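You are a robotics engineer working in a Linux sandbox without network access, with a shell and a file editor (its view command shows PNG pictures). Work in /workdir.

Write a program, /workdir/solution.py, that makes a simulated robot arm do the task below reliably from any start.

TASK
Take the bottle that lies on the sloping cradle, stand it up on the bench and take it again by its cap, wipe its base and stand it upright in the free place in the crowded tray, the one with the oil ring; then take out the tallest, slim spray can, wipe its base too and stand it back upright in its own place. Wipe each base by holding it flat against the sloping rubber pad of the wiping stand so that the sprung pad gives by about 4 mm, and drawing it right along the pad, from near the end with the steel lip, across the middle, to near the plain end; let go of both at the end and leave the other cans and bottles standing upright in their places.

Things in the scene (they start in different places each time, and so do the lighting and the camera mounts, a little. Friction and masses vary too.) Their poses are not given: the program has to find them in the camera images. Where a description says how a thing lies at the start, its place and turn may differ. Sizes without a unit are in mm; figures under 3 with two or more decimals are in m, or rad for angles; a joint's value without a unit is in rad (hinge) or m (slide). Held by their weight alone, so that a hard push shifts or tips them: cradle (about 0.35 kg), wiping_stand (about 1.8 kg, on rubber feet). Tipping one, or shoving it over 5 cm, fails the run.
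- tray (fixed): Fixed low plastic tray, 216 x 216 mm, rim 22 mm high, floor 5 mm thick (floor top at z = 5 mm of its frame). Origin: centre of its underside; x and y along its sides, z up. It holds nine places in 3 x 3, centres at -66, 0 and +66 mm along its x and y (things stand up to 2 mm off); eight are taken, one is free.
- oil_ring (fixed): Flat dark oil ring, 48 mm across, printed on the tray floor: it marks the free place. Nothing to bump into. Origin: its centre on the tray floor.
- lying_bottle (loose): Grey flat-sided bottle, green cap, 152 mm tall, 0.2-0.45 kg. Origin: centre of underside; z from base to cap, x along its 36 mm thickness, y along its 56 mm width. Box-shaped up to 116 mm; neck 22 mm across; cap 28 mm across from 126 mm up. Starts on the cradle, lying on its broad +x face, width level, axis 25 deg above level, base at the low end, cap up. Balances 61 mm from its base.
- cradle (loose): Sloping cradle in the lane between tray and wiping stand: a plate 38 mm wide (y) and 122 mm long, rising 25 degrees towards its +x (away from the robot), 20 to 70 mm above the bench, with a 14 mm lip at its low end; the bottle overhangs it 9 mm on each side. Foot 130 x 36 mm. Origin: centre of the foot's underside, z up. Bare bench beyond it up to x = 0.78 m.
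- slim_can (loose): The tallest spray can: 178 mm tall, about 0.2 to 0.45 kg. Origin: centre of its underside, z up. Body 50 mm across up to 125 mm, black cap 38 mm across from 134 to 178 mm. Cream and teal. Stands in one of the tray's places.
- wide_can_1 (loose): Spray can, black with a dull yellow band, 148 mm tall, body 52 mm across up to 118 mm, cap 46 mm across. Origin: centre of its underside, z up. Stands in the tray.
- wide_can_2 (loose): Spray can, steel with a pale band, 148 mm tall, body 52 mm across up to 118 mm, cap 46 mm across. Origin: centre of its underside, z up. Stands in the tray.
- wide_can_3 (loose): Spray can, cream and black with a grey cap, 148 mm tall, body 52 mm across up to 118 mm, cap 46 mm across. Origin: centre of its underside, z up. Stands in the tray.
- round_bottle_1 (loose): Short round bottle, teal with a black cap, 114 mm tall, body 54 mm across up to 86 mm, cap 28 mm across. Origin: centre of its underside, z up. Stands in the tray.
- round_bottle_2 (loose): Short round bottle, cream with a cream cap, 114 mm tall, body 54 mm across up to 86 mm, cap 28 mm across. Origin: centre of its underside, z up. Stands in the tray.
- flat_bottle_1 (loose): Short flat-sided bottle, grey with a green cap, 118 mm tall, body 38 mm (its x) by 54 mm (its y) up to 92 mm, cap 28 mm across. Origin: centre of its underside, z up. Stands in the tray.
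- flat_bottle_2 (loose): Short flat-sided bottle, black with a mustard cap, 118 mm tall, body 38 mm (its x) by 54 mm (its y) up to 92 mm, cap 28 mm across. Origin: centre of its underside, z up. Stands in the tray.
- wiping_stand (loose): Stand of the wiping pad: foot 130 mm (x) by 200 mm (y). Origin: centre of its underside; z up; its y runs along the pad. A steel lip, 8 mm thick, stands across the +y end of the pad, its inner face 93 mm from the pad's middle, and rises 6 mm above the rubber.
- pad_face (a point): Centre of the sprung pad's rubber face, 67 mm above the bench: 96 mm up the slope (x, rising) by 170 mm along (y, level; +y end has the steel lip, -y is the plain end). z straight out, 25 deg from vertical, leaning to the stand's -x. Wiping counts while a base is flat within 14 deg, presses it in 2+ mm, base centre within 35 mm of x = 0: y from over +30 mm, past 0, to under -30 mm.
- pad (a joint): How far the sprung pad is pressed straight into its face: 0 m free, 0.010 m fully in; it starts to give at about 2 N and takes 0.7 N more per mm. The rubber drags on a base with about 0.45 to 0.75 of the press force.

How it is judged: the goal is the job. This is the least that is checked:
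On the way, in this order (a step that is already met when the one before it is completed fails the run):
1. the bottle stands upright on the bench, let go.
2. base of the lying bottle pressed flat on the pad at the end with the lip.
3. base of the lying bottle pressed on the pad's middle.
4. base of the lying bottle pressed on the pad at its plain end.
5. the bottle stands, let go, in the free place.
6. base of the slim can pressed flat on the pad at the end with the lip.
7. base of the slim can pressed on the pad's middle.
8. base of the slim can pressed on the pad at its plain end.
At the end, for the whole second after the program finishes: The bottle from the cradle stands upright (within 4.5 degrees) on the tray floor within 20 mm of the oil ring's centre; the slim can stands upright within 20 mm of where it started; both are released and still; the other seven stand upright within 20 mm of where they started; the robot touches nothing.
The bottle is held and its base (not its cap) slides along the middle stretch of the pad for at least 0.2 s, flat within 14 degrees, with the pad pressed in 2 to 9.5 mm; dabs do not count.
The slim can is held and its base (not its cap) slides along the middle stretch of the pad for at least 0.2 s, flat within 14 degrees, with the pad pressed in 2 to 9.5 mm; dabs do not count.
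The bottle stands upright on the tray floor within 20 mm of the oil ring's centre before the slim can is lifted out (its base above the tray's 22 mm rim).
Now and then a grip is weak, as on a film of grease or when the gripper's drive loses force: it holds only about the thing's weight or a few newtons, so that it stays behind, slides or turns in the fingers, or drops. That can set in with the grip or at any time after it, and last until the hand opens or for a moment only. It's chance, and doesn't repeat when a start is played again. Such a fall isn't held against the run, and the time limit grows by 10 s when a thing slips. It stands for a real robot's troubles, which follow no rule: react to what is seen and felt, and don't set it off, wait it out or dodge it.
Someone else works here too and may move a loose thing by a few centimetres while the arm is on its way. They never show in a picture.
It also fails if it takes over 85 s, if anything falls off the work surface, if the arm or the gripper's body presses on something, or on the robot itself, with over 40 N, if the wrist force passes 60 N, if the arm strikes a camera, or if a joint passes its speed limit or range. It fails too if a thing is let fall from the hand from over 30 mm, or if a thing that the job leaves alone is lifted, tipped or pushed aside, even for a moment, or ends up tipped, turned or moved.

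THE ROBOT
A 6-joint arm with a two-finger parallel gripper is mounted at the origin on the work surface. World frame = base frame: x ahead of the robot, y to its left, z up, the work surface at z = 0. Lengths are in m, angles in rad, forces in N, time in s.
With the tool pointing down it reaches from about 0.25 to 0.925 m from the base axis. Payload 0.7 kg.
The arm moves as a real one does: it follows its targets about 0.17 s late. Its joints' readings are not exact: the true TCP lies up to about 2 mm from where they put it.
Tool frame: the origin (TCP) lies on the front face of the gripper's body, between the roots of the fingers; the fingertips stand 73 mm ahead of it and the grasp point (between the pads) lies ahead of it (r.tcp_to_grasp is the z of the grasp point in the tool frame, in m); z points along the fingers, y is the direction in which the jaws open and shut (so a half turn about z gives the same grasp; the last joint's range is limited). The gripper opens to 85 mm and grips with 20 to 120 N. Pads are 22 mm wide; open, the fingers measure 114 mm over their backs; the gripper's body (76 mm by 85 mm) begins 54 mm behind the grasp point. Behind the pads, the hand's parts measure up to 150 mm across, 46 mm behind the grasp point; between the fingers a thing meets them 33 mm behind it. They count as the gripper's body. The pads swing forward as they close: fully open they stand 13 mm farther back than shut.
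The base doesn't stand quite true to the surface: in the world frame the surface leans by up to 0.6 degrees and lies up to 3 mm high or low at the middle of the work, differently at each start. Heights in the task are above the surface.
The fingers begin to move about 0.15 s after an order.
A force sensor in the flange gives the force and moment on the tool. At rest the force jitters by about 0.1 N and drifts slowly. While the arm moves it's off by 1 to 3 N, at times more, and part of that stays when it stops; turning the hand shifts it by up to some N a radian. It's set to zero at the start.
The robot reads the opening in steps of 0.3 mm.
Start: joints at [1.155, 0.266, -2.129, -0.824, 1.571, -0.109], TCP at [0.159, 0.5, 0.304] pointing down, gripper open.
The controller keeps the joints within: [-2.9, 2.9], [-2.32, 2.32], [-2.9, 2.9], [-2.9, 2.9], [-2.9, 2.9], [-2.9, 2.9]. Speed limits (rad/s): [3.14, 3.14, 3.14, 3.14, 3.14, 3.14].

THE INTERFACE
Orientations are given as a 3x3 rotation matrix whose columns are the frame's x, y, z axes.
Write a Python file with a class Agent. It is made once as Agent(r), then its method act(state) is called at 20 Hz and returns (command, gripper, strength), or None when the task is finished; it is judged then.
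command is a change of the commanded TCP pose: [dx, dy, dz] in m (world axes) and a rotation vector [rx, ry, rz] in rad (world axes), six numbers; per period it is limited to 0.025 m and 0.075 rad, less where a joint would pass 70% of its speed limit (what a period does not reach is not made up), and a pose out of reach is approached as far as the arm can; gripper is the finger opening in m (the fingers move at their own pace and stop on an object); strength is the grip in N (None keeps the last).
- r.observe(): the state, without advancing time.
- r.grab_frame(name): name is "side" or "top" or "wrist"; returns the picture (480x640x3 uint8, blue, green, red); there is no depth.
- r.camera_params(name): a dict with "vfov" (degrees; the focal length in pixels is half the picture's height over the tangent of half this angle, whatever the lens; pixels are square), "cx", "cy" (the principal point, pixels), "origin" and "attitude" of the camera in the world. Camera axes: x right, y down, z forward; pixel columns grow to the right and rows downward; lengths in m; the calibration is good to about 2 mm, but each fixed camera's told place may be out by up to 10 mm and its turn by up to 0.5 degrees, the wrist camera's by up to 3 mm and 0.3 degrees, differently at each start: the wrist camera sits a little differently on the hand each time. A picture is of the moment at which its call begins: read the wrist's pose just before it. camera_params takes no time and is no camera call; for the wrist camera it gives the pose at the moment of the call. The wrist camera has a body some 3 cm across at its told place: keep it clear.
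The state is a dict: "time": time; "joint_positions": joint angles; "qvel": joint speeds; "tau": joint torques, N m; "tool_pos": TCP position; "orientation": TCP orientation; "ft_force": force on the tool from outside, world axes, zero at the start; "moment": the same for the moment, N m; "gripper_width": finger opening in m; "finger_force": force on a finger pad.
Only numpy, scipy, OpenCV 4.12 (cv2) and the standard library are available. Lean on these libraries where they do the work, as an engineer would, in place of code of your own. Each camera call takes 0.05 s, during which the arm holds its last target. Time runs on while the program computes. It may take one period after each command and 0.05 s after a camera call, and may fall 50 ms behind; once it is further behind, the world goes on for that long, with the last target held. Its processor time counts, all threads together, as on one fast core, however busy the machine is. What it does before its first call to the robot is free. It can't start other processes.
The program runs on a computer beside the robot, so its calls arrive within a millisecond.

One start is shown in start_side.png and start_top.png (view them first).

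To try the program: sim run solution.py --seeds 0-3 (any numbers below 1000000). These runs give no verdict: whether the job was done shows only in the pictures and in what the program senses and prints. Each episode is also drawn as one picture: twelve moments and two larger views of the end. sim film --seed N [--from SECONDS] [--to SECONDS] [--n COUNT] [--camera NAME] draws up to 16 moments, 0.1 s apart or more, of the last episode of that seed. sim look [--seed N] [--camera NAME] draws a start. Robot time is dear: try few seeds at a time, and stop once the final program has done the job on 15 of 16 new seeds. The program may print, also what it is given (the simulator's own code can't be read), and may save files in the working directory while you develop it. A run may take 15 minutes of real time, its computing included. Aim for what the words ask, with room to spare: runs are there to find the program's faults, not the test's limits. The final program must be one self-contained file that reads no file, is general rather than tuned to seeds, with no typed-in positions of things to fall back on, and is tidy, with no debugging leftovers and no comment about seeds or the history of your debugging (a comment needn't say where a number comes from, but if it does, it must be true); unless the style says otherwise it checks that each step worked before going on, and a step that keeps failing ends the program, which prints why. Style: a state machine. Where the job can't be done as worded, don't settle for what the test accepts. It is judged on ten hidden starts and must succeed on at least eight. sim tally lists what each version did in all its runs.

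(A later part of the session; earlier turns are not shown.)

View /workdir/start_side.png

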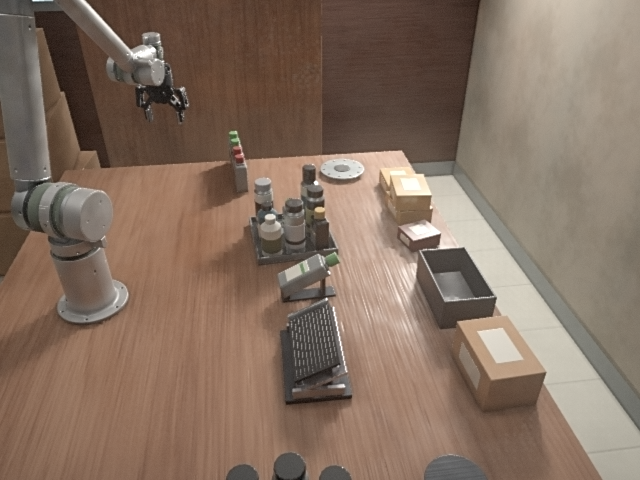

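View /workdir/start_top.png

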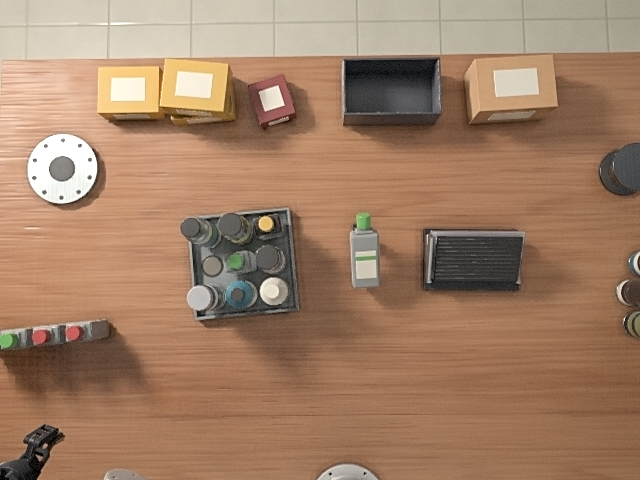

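View /workdir/pics/film_12_1.png

```bash
cd /workdir; cat > rv.py <<'E'
import sys,pickle
from mont import *
import core; from core import *
from dbg import draw
np.set_printoptions(precision=2,suppress=True,linewidth=170)
def unpk(p):
    im,pose,f,c,h=p
    v=View(im,dict(vfov=2*np.arctan(240/f)/DEG,cx=c[0]+.5,cy=c[1]+.5),pose.copy()); v.hidden=np.unpackbits(h).reshape(480,640); return v
def load(k): return pickle.load(open(f'd/r{k}.pkl','rb'))
def trace(k,a,b,st=1):
    for l in load(k)[0][::st]:
        if a<=l['time']<=b: print(f"{l['time']:.2f} {l['step']}",l['tool_pos']*1000,(l['target'][:3,3]-l['tool_pos'])*1000,'F',l['ft_force'],'M',l['moment'],f"w {l['gripper_width']*1000:.1f} ff {l['finger_force']:.1f}")
def pics(k,a=0,b=999,kinds=('locate','hold'),f='m.png'):
    I=[]
    for n in load(k)[1]:
        if n[0] in kinds and a<=n[1]<=b:
            v=unpk(n[3]);im=draw(v,[([Part(*p) for p in n[4]],n[5])],c=(320,240),w=640)
            cv2.putText(im,f'{n[1]:.1f} {n[0]} {n[2]} {n[6]:.2f}',(5,20),0,.7,(0,255,255),2);I.append(im)
    mont(I,f,3 if len(I)<13 else 4)
E
python3 -c "
from rv import *
pics(76121,3,33);pics(76121,33,99,f='m2.png')
trace(76121,6.5,8.4,2);trace(76121,11.8,13.3);trace(76121,21.4,25.5);trace(76121,30.6,32.2)"
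```

View /workdir/m.png

View /workdir/m2.png

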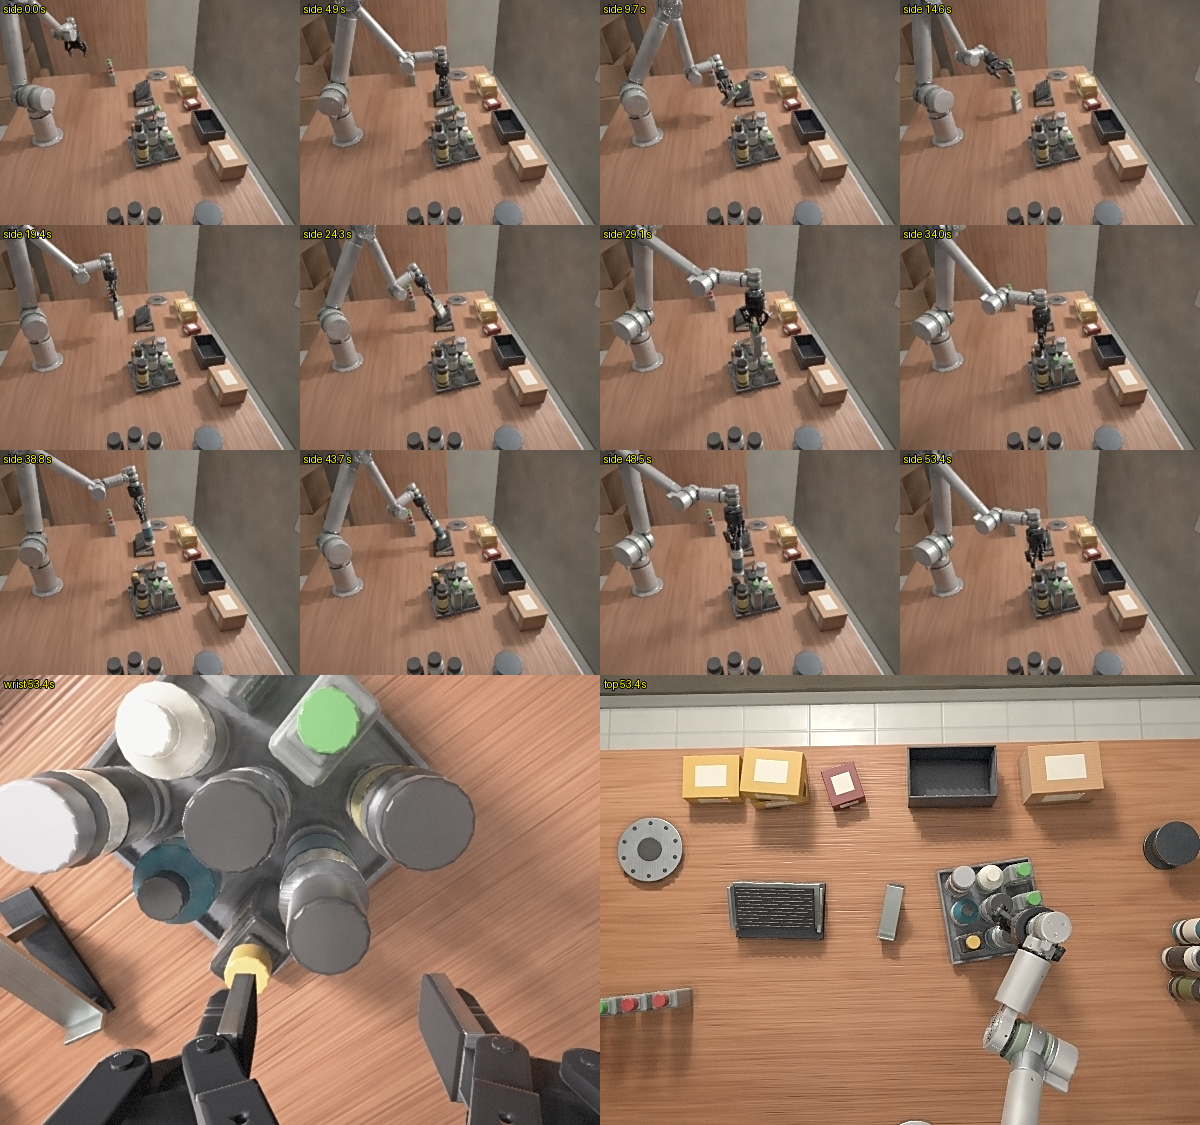

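```text
6.50 take_by_body [541.89  45.09 151.98] [ -1.    -0.18 -28.07] F [-7.53  0.54 -0.03] M [-0.    0.03 -0.06] w 84.9 ff 0.0
6.60 take_by_body [540.89  45.07 134.51] [ -0.    -0.16 -10.61] F [-7.57  1.08 -1.  ] M [-0.    0.05 -0.04] w 84.9 ff 0.0
6.70 take_by_body [540.44  45.07 126.19] [ 0.45 -0.16 -2.29] F [-8.45  0.36 -0.08] M [ 0.    0.04 -0.04] w 84.9 ff 0.0
6.80 take_by_body [540.86  45.07 124.89] [ 0.02 -0.15 -0.98] F [-7.62  1.08 -0.18] M [-0.01  0.03 -0.04] w 84.9 ff 0.0
6.90 take_by_body [541.17  45.06 125.15] [-0.28 -0.15 -1.24] F [-7.66  1.17  0.07] M [ 0.    0.04 -0.04] w 84.9 ff 0.0
7.00 take_by_body [541.25  45.06 125.24] [-0.36 -0.15 -1.34] F [-7.37  1.25  0.25] M [-0.01  0.03 -0.03] w 84.9 ff 0.0
7.10 take_by_body [541.28  45.06 125.23] [-0.39 -0.15 -1.32] F [-7.43  0.99  0.35] M [ 0.    0.03 -0.03] w 79.5 ff 0.0
7.20 take_by_body [541.17  45.06 124.8 ] [-0.28 -0.15 -0.89] F [-7.82  0.82  0.2 ] M [-0.    0.05 -0.05] w 65.7 ff 0.0
7.30 take_by_body [541.53  44.97 125.03] [-0.64 -0.05 -1.12] F [-8.1   1.42 12.03] M [-0.05  0.26 -0.1 ] w 54.9 ff 96.3
7.40 take_by_body [541.49  44.96 125.06] [-0.6  -0.05  0.31] F [-7.95  1.23  2.53] M [-0.04  0.24 -0.06] w 54.9 ff 95.2
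7.55 take_by_body [541.49  44.96 125.05] [-0.6  -0.04 12.04] F [-6.1   0.88  2.1 ] M [-0.08 -0.1  -0.07] w 54.9 ff 95.8
7.65 take_by_body [540.6   44.97 125.12] [ 0.29 -0.05 35.34] F [-6.45  0.14 -1.28] M [-0.11 -0.3  -0.04] w 54.9 ff 95.4
7.75 take_by_body [538.19  45.04 132.28] [ 2.7  -0.12 45.77] F [-7.56 -0.02 -3.92] M [-0.    0.01 -0.05] w 54.9 ff 95.2
7.85 take_by_body [536.43  45.07 150.05] [ 4.46 -0.16 33.86] F [-8.74  1.53 -3.33] M [ 0.01  0.09 -0.03] w 54.9 ff 95.2
7.95 take_by_body [537.03  45.06 167.71] [ 3.86 -0.15 16.2 ] F [-6.68  0.84 -1.44] M [ 0.    0.02 -0.05] w 54.9 ff 95.2
8.05 take_by_body [537.75  45.04 176.91] [ 3.14 -0.13  6.99] F [-8.43  1.5  -2.76] M [-0.    0.04 -0.05] w 54.9 ff 95.2
8.15 take_by_body [538.71  45.04 180.22] [ 2.18 -0.12  3.69] F [-7.53  1.22 -2.77] M [ 0.01  0.03 -0.04] w 54.9 ff 95.2
8.25 stand_on_bench [539.43  45.05 181.55] [ 1.46 -0.14  3.52] F [-8.17  1.24 -3.42] M [ 0.01  0.04 -0.04] w 54.9 ff 95.2
8.40 stand_on_bench [540.18  45.05 182.94] [ 0.71 -0.14 11.42] F [-7.74  0.97 -3.25] M [-0.01  0.04 -0.06] w 54.9 ff 95.2
11.80 stand_on_bench [341.42 218.44 101.12] [ 0.13  0.01 -1.2 ] F [-10.92   5.2   -8.96] M [ 0.8   0.69 -0.12] w 54.9 ff 95.4
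11.85 stand_on_bench [341.41 218.44 100.42] [ 0.14  0.01 -0.49] F [-10.82   4.78  -8.17] M [ 0.78  0.67 -0.12] w 54.9 ff 95.4
11.90 stand_on_bench [341.47 218.49 100.3 ] [ 0.08 -0.04 -1.08] F [-10.68   5.15  -8.26] M [ 0.78  0.67 -0.09] w 54.9 ff 95.4
11.95 stand_on_bench [341.55 218.57 100.38] [ 0.   -0.12 -1.86] F [-10.66   4.85  -8.13] M [ 0.76  0.66 -0.1 ] w 54.9 ff 95.4
12.00 stand_on_bench [341.6  218.61 100.44] [-0.06 -0.16 -2.62] F [-10.36   4.59  -8.55] M [ 0.77  0.66 -0.11] w 54.9 ff 95.4
12.05 stand_on_bench [341.67 218.68 100.38] [-0.12 -0.23 -3.26] F [-10.57   4.8   -8.01] M [ 0.76  0.66 -0.1 ] w 54.9 ff 95.4
12.10 stand_on_bench [341.71 218.71 100.  ] [-0.16 -0.26 -3.58] F [-10.4    5.12  -8.4 ] M [ 0.75  0.65 -0.1 ] w 54.9 ff 95.4
12.15 stand_on_bench [341.71 218.72  99.4 ] [-0.16 -0.27 -3.67] F [-10.5    5.14  -8.42] M [ 0.76  0.67 -0.11] w 54.9 ff 95.4
12.20 stand_on_bench [341.71 218.71  98.69] [-0.16 -0.26 -3.67] F [-10.5    5.54  -8.47] M [ 0.77  0.67 -0.09] w 54.9 ff 95.4
12.25 stand_on_bench [341.68 218.69  97.95] [-0.13 -0.23 -3.63] F [-10.53   5.53  -8.17] M [ 0.77  0.67 -0.1 ] w 54.9 ff 95.4
12.30 stand_on_bench [341.67 218.68  97.21] [-0.12 -0.23 -3.58] F [-10.54   5.57  -7.65] M [ 0.76  0.67 -0.11] w 54.9 ff 95.4
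12.35 stand_on_bench [341.66 218.66  96.46] [-0.11 -0.21 -3.54] F [-10.43   4.97  -8.19] M [ 0.76  0.68 -0.11] w 54.9 ff 95.4
12.40 stand_on_bench [341.64 218.66  95.74] [-0.1  -0.21 -3.52] F [-10.58   5.    -8.01] M [ 0.76  0.66 -0.11] w 54.9 ff 95.4
12.45 stand_on_bench [341.64 218.65  95.02] [-0.09 -0.2  -3.49] F [-10.69   5.27  -7.72] M [ 0.76  0.65 -0.1 ] w 54.9 ff 95.4
12.50 stand_on_bench [341.64 218.65  94.32] [-0.09 -0.2  -3.49] F [-10.75   5.66  -7.73] M [ 0.75  0.65 -0.1 ] w 54.9 ff 95.4
12.55 stand_on_bench [341.64 218.66  93.61] [-0.09 -0.2  -3.49] F [-10.47   5.45  -7.69] M [ 0.76  0.67 -0.11] w 54.9 ff 95.4
12.60 stand_on_bench [341.63 218.65  92.91] [-0.08 -0.19 -3.49] F [-10.78   5.68  -7.68] M [ 0.75  0.66 -0.13] w 54.9 ff 95.4
12.65 stand_on_bench [341.63 218.65  92.2 ] [-0.08 -0.2  -3.48] F [-10.75   5.92  -7.6 ] M [ 0.77  0.65 -0.1 ] w 54.9 ff 95.4
12.70 stand_on_bench [341.64 218.64  91.5 ] [-0.09 -0.19 -3.48] F [-10.88   5.69  -7.57] M [ 0.74  0.66 -0.09] w 54.9 ff 95.4
12.75 stand_on_bench [341.73 218.57  91.31] [0. 0. 0.] F [-12.01   5.64  -3.01] M [ 0.1   0.28 -0.2 ] w 54.9 ff 95.6
12.80 stand_on_bench [341.81 218.51  91.23] [-0.08  0.06  0.08] F [-12.48   5.99   1.36] M [-0.46 -0.03 -0.27] w 54.9 ff 96.0
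12.85 stand_on_bench [341.83 218.48  91.2 ] [-0.1   0.09  0.11] F [-12.47   6.07   2.81] M [-0.61 -0.1  -0.32] w 54.9 ff 96.1
12.90 stand_on_bench [341.83 218.47  91.2 ] [-0.1   0.1   0.12] F [-12.57   6.     2.51] M [-0.62 -0.07 -0.33] w 54.9 ff 96.1
12.95 stand_on_bench [341.83 218.47  91.19] [-0.1   0.1   0.12] F [-12.87   5.94   2.77] M [-0.6  -0.06 -0.34] w 54.9 ff 96.1
13.00 stand_on_bench [341.77 218.52  90.89] [-0.04  0.05  0.43] F [-10.33   4.87  -4.74] M [ 0.42  0.29 -0.1 ] w 60.6 ff 0.0
13.05 stand_on_bench [341.69 218.5   90.55] [0.04 0.07 0.77] F [-10.75   5.39  -4.96] M [ 0.42  0.32 -0.1 ] w 67.8 ff 0.0
13.10 stand_on_bench [341.64 218.49  90.26] [0.09 0.08 1.06] F [-10.59   5.42  -5.24] M [ 0.41  0.32 -0.11] w 74.7 ff 0.0
13.15 stand_on_bench [341.64 218.53  90.24] [0.09 0.04 1.07] F [-10.75   5.23  -5.22] M [ 0.42  0.3  -0.12] w 81.3 ff 0.0
13.20 stand_on_bench [341.73 218.63  90.47] [-1.59  1.53  1.89] F [-10.94   5.17  -5.02] M [ 0.4   0.31 -0.1 ] w 84.9 ff 0.0
13.25 stand_on_bench [341.83 218.74  90.75] [-6.45  6.18  4.75] F [-10.39   5.69  -5.05] M [ 0.41  0.3  -0.09] w 84.9 ff 0.0
13.30 stand_on_bench [341.87 218.93  90.95] [-11.64  11.14   7.95] F [-10.49   5.57  -4.98] M [ 0.4  0.3 -0.1] w 84.9 ff 0.0
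21.40 wipe [464.55 351.87 260.39] [ 2.32 -0.59 -5.76] F [-8.63  0.11 -4.54] M [ 0.01  0.6  -0.05] w 25.8 ff 88.5
21.45 wipe [465.6  351.55 257.64] [ 1.27 -0.26 -3.  ] F [-8.45  0.41 -4.85] M [ 0.02  0.62 -0.03] w 25.8 ff 88.5
21.50 wipe [466.26 351.3  255.82] [ 0.61 -0.01 -1.18] F [-8.88  0.57 -4.89] M [ 0.03  0.63 -0.04] w 25.8 ff 88.5
21.55 wipe [466.66 351.21 255.06] [ 0.21  0.08 -0.42] F [-8.22  0.86 -4.58] M [ 0.02  0.63 -0.03] w 25.8 ff 88.5
21.60 wipe [466.89 351.21 254.92] [ 0.27  0.07 -0.91] F [-8.34  0.32 -4.61] M [ 0.01  0.61 -0.05] w 25.8 ff 88.5
21.65 wipe [467.01 351.23 255.03] [ 0.46  0.03 -1.66] F [-8.48  0.58 -4.44] M [ 0.03  0.61 -0.04] w 25.8 ff 88.5
21.70 wipe [467.04 351.34 255.15] [ 0.72 -0.09 -2.42] F [-8.7   0.29 -4.39] M [ 0.04  0.63 -0.05] w 25.8 ff 88.5
21.75 wipe [467.17 351.4  255.16] [ 0.89 -0.16 -3.06] F [-8.54  0.43 -4.28] M [ 0.03  0.61 -0.03] w 25.8 ff 88.5
21.80 wipe [467.35 351.45 254.83] [ 1.   -0.22 -3.37] F [-8.39  0.58 -4.18] M [ 0.03  0.61 -0.03] w 25.8 ff 88.5
21.85 wipe [467.56 351.44 254.27] [ 1.09 -0.22 -3.44] F [-8.55  0.57 -4.18] M [ 0.03  0.62 -0.05] w 25.8 ff 88.5
21.90 wipe [467.81 351.44 253.59] [ 1.13 -0.23 -3.39] F [-8.93  0.36 -4.18] M [ 0.03  0.6  -0.06] w 25.8 ff 88.5
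21.95 wipe [468.09 351.4  252.88] [ 1.15 -0.21 -3.32] F [-8.81  0.16 -4.89] M [ 0.03  0.62 -0.04] w 25.8 ff 88.5
22.00 wipe [468.38 351.41 252.2 ] [ 1.16 -0.22 -3.28] F [-8.77  0.15 -4.83] M [ 0.03  0.64 -0.05] w 25.8 ff 88.5
22.05 wipe [468.67 351.4  251.53] [ 1.16 -0.23 -3.23] F [-8.37  0.06 -4.72] M [ 0.03  0.62 -0.04] w 25.8 ff 88.5
22.10 wipe [468.96 351.38 250.87] [ 1.16 -0.22 -3.21] F [-8.49  0.6  -4.4 ] M [ 0.01  0.61 -0.03] w 25.8 ff 88.5
22.15 wipe [469.26 351.37 250.23] [ 1.16 -0.22 -3.2 ] F [-8.61  0.46 -4.47] M [ 0.04  0.62 -0.04] w 25.8 ff 88.5
22.20 wipe [469.56 351.36 249.59] [ 1.15 -0.22 -3.2 ] F [-8.66  0.07 -4.36] M [ 0.02  0.64 -0.04] w 25.8 ff 88.5
22.25 wipe [469.86 351.35 248.96] [ 1.15 -0.22 -3.2 ] F [-8.27  0.29 -4.33] M [ 0.03  0.61 -0.04] w 25.8 ff 88.5
22.30 wipe [470.15 351.34 248.34] [ 1.16 -0.23 -3.21] F [-8.45  0.36 -4.17] M [ 0.02  0.61 -0.05] w 25.8 ff 88.5
22.35 wipe [470.44 351.33 247.7 ] [ 1.16 -0.23 -3.22] F [-8.59  0.27 -4.06] M [ 0.02  0.6  -0.05] w 25.8 ff 88.5
22.40 wipe [470.74 351.33 247.07] [ 1.16 -0.23 -3.22] F [-8.85  0.63 -4.34] M [ 0.03  0.61 -0.04] w 25.8 ff 88.5
22.45 wipe [471.02 351.31 246.43] [ 1.17 -0.23 -3.21] F [-8.7   0.26 -4.6 ] M [ 0.04  0.61 -0.03] w 25.8 ff 88.5
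22.50 wipe [471.32 351.31 245.8 ] [ 1.17 -0.24 -3.21] F [-8.9   0.36 -4.14] M [ 0.04  0.6  -0.04] w 25.8 ff 88.5
22.55 wipe [471.61 351.3  245.17] [ 1.17 -0.25 -3.22] F [-8.71  0.4  -4.36] M [-0.    0.6  -0.03] w 25.8 ff 88.5
22.60 wipe [471.92 351.29 244.61] [0. 0. 0.] F [-9.71  0.68 -3.1 ] M [-0.05  0.69 -0.07] w 25.8 ff 88.6
22.65 wipe [472.21 351.28 244.04] [ 0.07  0.   -0.18] F [-10.11   0.09  -2.96] M [-0.07  0.71 -0.09] w 25.8 ff 88.6
22.70 wipe [472.38 351.29 243.57] [ 0.88 -0.05 -1.84] F [-9.68  0.07 -3.46] M [-0.05  0.68 -0.1 ] w 25.8 ff 88.6
22.75 wipe [472.45 351.31 243.63] [ 1.17 -0.08 -2.65] F [-9.65 -0.14 -3.17] M [-0.16  0.73 -0.14] w 25.8 ff 88.6
22.80 wipe [472.5  351.36 243.7 ] [ 1.11 -0.13 -2.72] F [-9.96  0.   -3.12] M [-0.16  0.75 -0.15] w 25.8 ff 88.6
22.85 wipe [472.68 351.48 243.52] [ 0.93 -0.26 -2.54] F [-9.85 -0.31 -2.67] M [-0.19  0.74 -0.17] w 25.8 ff 88.6
22.90 wipe [473.04 351.48 242.97] [ 0.57 -0.25 -1.99] F [-9.98 -0.11 -2.09] M [-0.2   0.77 -0.17] w 25.8 ff 88.7
22.95 wipe [473.32 351.45 242.42] [ 0.3  -0.23 -1.44] F [-10.23   0.29  -1.64] M [-0.17  0.77 -0.14] w 25.8 ff 88.7
23.00 wipe [473.49 351.44 242.04] [ 0.12 -0.22 -1.06] F [-11.03  -0.09  -1.67] M [-0.16  0.79 -0.16] w 25.8 ff 88.7
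23.05 wipe [473.59 351.44 241.84] [ 0.02 -0.21 -0.86] F [-11.12   0.33  -1.77] M [-0.17  0.79 -0.15] w 25.8 ff 88.7
23.10 wipe [473.64 351.44 241.77] [-0.03 -0.22 -0.79] F [-11.18   0.12  -1.46] M [-0.19  0.79 -0.16] w 25.8 ff 88.7
23.15 wipe [473.66 351.44 241.72] [-0.06 -0.58 -0.74] F [-11.41   0.04  -1.24] M [-0.19  0.79 -0.16] w 25.8 ff 88.7
23.20 wipe [473.68 351.43 241.69] [-0.12 -1.67 -0.71] F [-11.08   0.2   -1.36] M [-0.2   0.8  -0.15] w 25.8 ff 88.7
23.25 wipe [473.69 351.43 241.69] [-0.21 -3.49 -0.71] F [-11.16  -0.11  -1.32] M [-0.19  0.81 -0.15] w 25.8 ff 88.7
23.30 wipe [473.79 351.36 241.76] [-0.4  -5.98 -0.78] F [-11.29   0.33  -1.46] M [-0.15  0.86 -0.14] w 25.8 ff 88.7
23.35 wipe [474.05 351.14 241.93] [-0.79 -9.05 -0.94] F [-11.92   0.34  -1.74] M [-0.07  1.   -0.08] w 25.8 ff 88.7
23.40 wipe [474.57 350.7  242.3 ] [ -1.45 -12.02  -1.32] F [-11.69   0.92  -2.61] M [0.17 1.06 0.02] w 25.8 ff 88.8
23.45 wipe [475.19 349.59 242.72] [ -2.2  -14.32  -1.74] F [-10.57   3.03  -1.59] M [0.45 0.8  0.15] w 25.8 ff 88.9
23.50 wipe [475.25 347.36 242.41] [ -2.4  -15.49  -1.43] F [-10.15   2.85  -1.38] M [0.5  0.58 0.18] w 25.8 ff 88.9
23.55 wipe [474.96 344.31 241.49] [ -2.24 -15.86  -0.51] F [-9.84  3.05 -0.58] M [0.54 0.48 0.21] w 25.8 ff 89.0
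23.60 wipe [474.58 340.94 240.58] [ -1.99 -15.89   0.4 ] F [-10.6    3.09   0.79] M [0.64 0.44 0.26] w 25.8 ff 89.2
23.65 wipe [474.22 337.39 240.27] [ -1.76 -15.76   0.71] F [-10.84   3.15   0.46] M [0.58 0.45 0.25] w 25.8 ff 89.2
23.70 wipe [473.8  333.73 240.11] [ -1.48 -15.51   0.87] F [-9.75  3.36 -0.73] M [0.59 0.5  0.24] w 25.8 ff 89.0
23.75 wipe [473.44 330.08 240.16] [ -1.25 -15.26   0.82] F [-10.29   2.82  -0.79] M [0.59 0.52 0.24] w 25.8 ff 89.0
23.80 wipe [473.17 326.48 240.36] [ -1.11 -15.08   0.62] F [-9.97  2.43 -0.92] M [0.58 0.57 0.23] w 25.8 ff 89.1
23.85 wipe [472.93 322.92 240.6 ] [ -1.   -14.93   0.38] F [-9.94  2.41 -0.87] M [0.56 0.55 0.22] w 25.8 ff 89.1
23.90 wipe [472.73 319.41 240.8 ] [ -0.94 -14.83   0.18] F [-10.14   2.8   -1.16] M [0.55 0.55 0.23] w 25.8 ff 89.0
23.95 wipe [472.55 315.92 240.96] [ -0.89 -14.75   0.02] F [-9.86  3.45 -1.27] M [0.52 0.58 0.22] w 25.8 ff 89.0
24.00 wipe [472.37 312.45 241.08] [ -0.85 -14.69  -0.1 ] F [-9.88  3.34 -1.25] M [0.52 0.58 0.22] w 25.8 ff 89.1
24.05 wipe [472.2  309.02 241.17] [ -0.81 -14.67  -0.19] F [-10.42   2.4   -1.72] M [0.51 0.58 0.21] w 25.8 ff 89.0
24.10 wipe [472.05 305.58 241.24] [ -0.79 -14.64  -0.26] F [-10.65   2.24  -1.14] M [0.52 0.58 0.19] w 25.8 ff 89.0
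24.15 wipe [471.89 302.18 241.3 ] [ -0.77 -14.64  -0.32] F [-10.35   3.    -0.76] M [0.5  0.57 0.21] w 25.8 ff 89.0
24.20 wipe [471.74 298.77 241.34] [ -0.75 -14.65  -0.36] F [-9.95  2.56 -1.2 ] M [0.5  0.58 0.2 ] w 25.8 ff 89.0
24.25 wipe [471.59 295.38 241.37] [ -0.73 -14.66  -0.39] F [-10.     2.5   -0.73] M [0.49 0.56 0.19] w 25.8 ff 89.0
24.30 wipe [471.44 291.96 241.39] [ -0.72 -14.65  -0.4 ] F [-9.73  2.3  -1.35] M [0.5  0.59 0.21] w 25.8 ff 89.0
24.35 wipe [471.3  288.56 241.4 ] [ -0.71 -14.66  -0.42] F [-10.06   1.76  -1.24] M [0.5  0.58 0.2 ] w 25.8 ff 89.0
24.40 wipe [471.16 285.15 241.42] [ -0.7  -14.66  -0.44] F [-9.86  2.66 -1.99] M [0.49 0.59 0.19] w 25.8 ff 89.0
24.45 wipe [471.02 281.75 241.44] [ -0.7  -14.67  -0.45] F [-9.85  2.24 -1.13] M [0.5  0.59 0.17] w 25.8 ff 89.0
24.50 wipe [470.89 278.35 241.45] [ -0.7  -14.68  -0.47] F [-9.12  2.77 -1.72] M [0.49 0.56 0.19] w 25.8 ff 89.0
24.55 wipe [470.75 274.93 241.44] [ -0.69 -14.67  -0.46] F [-9.57  2.37 -1.9 ] M [0.49 0.59 0.21] w 25.8 ff 89.0
24.60 wipe [470.61 271.53 241.45] [ -0.69 -14.69  -0.47] F [-10.08   2.45  -1.66] M [0.48 0.58 0.22] w 25.8 ff 89.0
24.65 wipe [470.47 268.13 241.45] [ -0.68 -14.69  -0.47] F [-9.95  3.26 -1.8 ] M [0.48 0.57 0.21] w 25.8 ff 88.9
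24.70 wipe [470.34 264.71 241.46] [ -0.68 -14.56  -0.47] F [-10.05   3.28  -1.48] M [0.49 0.58 0.22] w 25.8 ff 89.0
24.75 wipe [470.21 261.31 241.46] [ -0.65 -13.71  -0.48] F [-9.32  3.11 -2.29] M [0.49 0.58 0.19] w 25.8 ff 89.0
24.80 wipe [470.08 257.9  241.45] [ -0.59 -12.13  -0.47] F [-9.94  2.76 -1.74] M [0.5  0.57 0.18] w 25.8 ff 89.0
24.85 wipe [469.95 254.59 241.46] [-0.51 -9.92 -0.48] F [-9.55  1.97 -1.05] M [0.47 0.56 0.17] w 25.8 ff 89.0
24.90 wipe [469.84 251.54 241.45] [-0.41 -7.24 -0.47] F [-9.61  2.52 -1.88] M [0.48 0.57 0.19] w 25.8 ff 89.0
24.95 wipe [469.75 248.98 241.43] [-0.32 -4.68 -0.45] F [-9.73  2.73 -2.03] M [0.46 0.59 0.22] w 25.8 ff 89.0
25.00 wipe [469.71 247.06 241.45] [-0.28 -2.75 -0.46] F [-9.57  2.12 -1.45] M [0.45 0.57 0.21] w 25.8 ff 89.0
25.05 wipe [469.65 245.79 241.44] [-0.22 -1.49 -0.46] F [-10.1    2.14  -1.53] M [0.47 0.58 0.18] w 25.8 ff 89.0
25.10 wipe [469.63 245.1  241.45] [-0.19 -0.79 -0.47] F [-9.52  2.48 -1.48] M [0.47 0.6  0.19] w 25.8 ff 89.0
25.15 wipe [469.61 244.79 241.48] [-0.7  -0.46  0.63] F [-9.7   2.6  -1.26] M [0.49 0.57 0.21] w 25.8 ff 89.0
25.25 wipe [469.54 244.66 241.5 ] [-2.21 -0.27  3.99] F [-9.54  2.87 -1.15] M [0.48 0.56 0.2 ] w 25.8 ff 89.0
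25.30 wipe [469.48 244.63 241.59] [-4.78 -0.14  9.55] F [-9.49  2.92 -1.52] M [0.49 0.57 0.19] w 25.8 ff 89.0
25.35 wipe [469.28 244.54 242.25] [-8.26  0.1  16.78] F [-9.55  2.09 -3.3 ] M [0.38 0.69 0.14] w 25.8 ff 89.0
25.40 wipe [468.62 244.21 243.74] [-11.89   0.59  24.5 ] F [-8.84  1.33 -3.82] M [0.24 0.57 0.08] w 25.8 ff 88.9
25.45 wipe [467.21 243.56 246.22] [-14.16   1.39  29.92] F [-7.76  0.28 -6.27] M [ 0.03  0.64 -0.04] w 25.8 ff 88.5
25.50 wipe [465.2  242.53 250.76] [-14.78   2.52  31.02] F [-8.03  0.04 -7.05] M [ 0.01  0.65 -0.03] w 25.8 ff 88.5
30.60 put_in_tray [ 551.25 -250.27  213.38] [-0.43 -0.15 -4.22] F [-1.17 -0.27 -2.62] M [-0.02  0.01  0.  ] w 25.8 ff 88.6
30.65 put_in_tray [ 551.16 -250.24  212.57] [-0.34 -0.19 -4.1 ] F [-1.55 -0.35 -2.23] M [-0.01  0.01  0.01] w 25.8 ff 88.6
30.70 put_in_tray [ 551.1  -250.21  211.72] [-0.28 -0.21 -3.95] F [-1.58 -0.3  -2.83] M [-0.01  0.03  0.  ] w 25.8 ff 88.6
30.75 put_in_tray [ 551.06 -250.18  210.88] [-0.24 -0.25 -3.81] F [-1.89 -0.35 -2.71] M [-0.    0.    0.01] w 25.8 ff 88.6
30.80 put_in_tray [ 551.03 -250.16  210.06] [-0.21 -0.27 -3.69] F [-1.41 -0.86 -2.27] M [ 0.    0.02 -0.01] w 25.8 ff 88.6
30.85 put_in_tray [ 551.01 -250.14  209.29] [-0.19 -0.28 -3.62] F [-1.57 -0.82 -2.42] M [-0.01  0.01  0.  ] w 25.8 ff 88.6
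30.90 put_in_tray [ 551.   -250.13  208.52] [-0.18 -0.3  -3.56] F [-1.55 -0.99 -2.71] M [-0.01  0.01  0.01] w 25.8 ff 88.6
30.95 put_in_tray [ 550.99 -250.13  207.8 ] [-0.17 -0.29 -3.54] F [-1.43 -0.82 -2.73] M [-0.01  0.02 -0.01] w 25.8 ff 88.6
31.00 put_in_tray [ 550.99 -250.13  207.08] [-0.17 -0.3  -3.52] F [-1.38 -0.96 -2.58] M [-0.01  0.02  0.01] w 25.8 ff 88.6
31.05 put_in_tray [ 550.99 -250.13  206.38] [-0.17 -0.3  -3.51] F [-1.83 -0.75 -3.04] M [-0.01  0.02  0.01] w 25.8 ff 88.6
31.10 put_in_tray [ 550.99 -250.12  205.67] [-0.17 -0.31 -3.51] F [-1.3  -0.74 -2.87] M [-0.02  0.02 -0.  ] w 25.8 ff 88.6
31.15 put_in_tray [ 550.93 -250.22  204.96] [-0.11 -0.21 -3.5 ] F [-1.91 -0.36 -2.81] M [0.   0.   0.01] w 25.8 ff 88.6
31.20 put_in_tray [ 550.86 -250.38  204.26] [-0.04 -0.05 -3.5 ] F [-1.71 -0.31 -2.43] M [-0.02  0.01  0.01] w 25.8 ff 88.6
31.25 put_in_tray [ 550.82 -250.47  203.56] [ 0.    0.04 -3.5 ] F [-1.56 -0.63 -2.53] M [-0.02  0.02 -0.  ] w 25.8 ff 88.6
31.30 put_in_tray [ 550.8  -250.5   202.86] [ 0.02  0.07 -3.5 ] F [-1.64 -1.26 -2.51] M [-0.01  0.02  0.01] w 25.8 ff 88.6
31.35 put_in_tray [ 550.8  -250.5   202.16] [ 0.02  0.07 -3.5 ] F [-1.71 -0.97 -2.48] M [-0.02  0.01 -0.  ] w 25.8 ff 88.6
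31.40 put_in_tray [ 550.8  -250.49  201.47] [ 0.02  0.06 -3.51] F [-1.69 -0.99 -2.49] M [-0.01  0.01  0.01] w 25.8 ff 88.6
31.45 put_in_tray [ 550.8  -250.5   200.77] [ 0.02  0.07 -3.5 ] F [-2.03 -1.02 -2.4 ] M [-0.02  0.01 -0.  ] w 25.8 ff 88.6
31.50 put_in_tray [ 551.1  -250.66  200.62] [0. 0. 0.] F [-3.09 -0.82  3.37] M [0.26 0.36 0.02] w 25.8 ff 89.1
31.55 put_in_tray [ 551.4  -250.82  200.59] [-0.3   0.16  0.03] F [-3.47 -0.21  7.13] M [0.44 0.56 0.05] w 25.8 ff 89.7
31.65 put_in_tray [ 551.52 -250.89  200.59] [-0.42  0.23  0.02] F [-3.91  0.38  8.01] M [0.48 0.59 0.02] w 25.8 ff 89.8
31.70 put_in_tray [ 551.53 -250.9   200.58] [-0.42  0.24  0.04] F [-3.92  0.09  7.96] M [0.46 0.59 0.03] w 25.8 ff 89.8
31.75 put_in_tray [ 551.53 -250.9   200.58] [-0.42  0.24  0.04] F [-3.73  0.11  7.71] M [0.47 0.58 0.02] w 25.8 ff 89.8
31.80 put_in_tray [ 551.32 -250.77  200.27] [-0.22  0.11  0.35] F [-1.91 -0.56  1.23] M [-0.01  0.    0.02] w 31.8 ff 0.0
31.85 put_in_tray [ 551.12 -250.67  200.  ] [-0.02  0.02  0.62] F [-2.18 -0.4   1.09] M [0.   0.01 0.01] w 39.0 ff 0.0
31.90 put_in_tray [ 550.97 -250.59  199.8 ] [ 0.13 -0.06  2.14] F [-1.98 -0.81  0.34] M [ 0.   -0.01  0.01] w 45.3 ff 0.0
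31.95 put_in_tray [ 550.86 -250.54  199.65] [ 0.24 -0.12  6.27] F [-1.9  -0.44  0.34] M [-0.01  0.    0.01] w 45.9 ff 0.0
32.00 put_in_tray [ 550.74 -250.45  199.47] [ 0.36 -0.2  13.08] F [-1.61 -0.63  0.53] M [-0.01 -0.01  0.01] w 45.9 ff 0.0
32.05 put_in_tray [ 550.39 -250.26  199.17] [ 0.71 -0.4  22.66] F [-1.59 -0.69 -0.17] M [-0.01 -0.01  0.01] w 45.9 ff 0.0
32.10 put_in_tray [ 549.69 -249.86  199.85] [ 1.42 -0.8  33.92] F [-1.42 -0.86 -1.3 ] M [-0.01 -0.   -0.  ] w 45.9 ff 0.0
32.15 put_in_tray [ 549.   -249.47  202.83] [ 2.1  -1.19 44.63] F [-1.84 -0.76 -1.53] M [-0.    0.02 -0.  ] w 45.9 ff 0.0
32.20 put_in_tray [ 549.04 -249.49  209.03] [ 2.06 -1.16 50.37] F [-2.06 -1.24 -1.55] M [-0.02  0.02  0.01] w 45.9 ff 0.0
```

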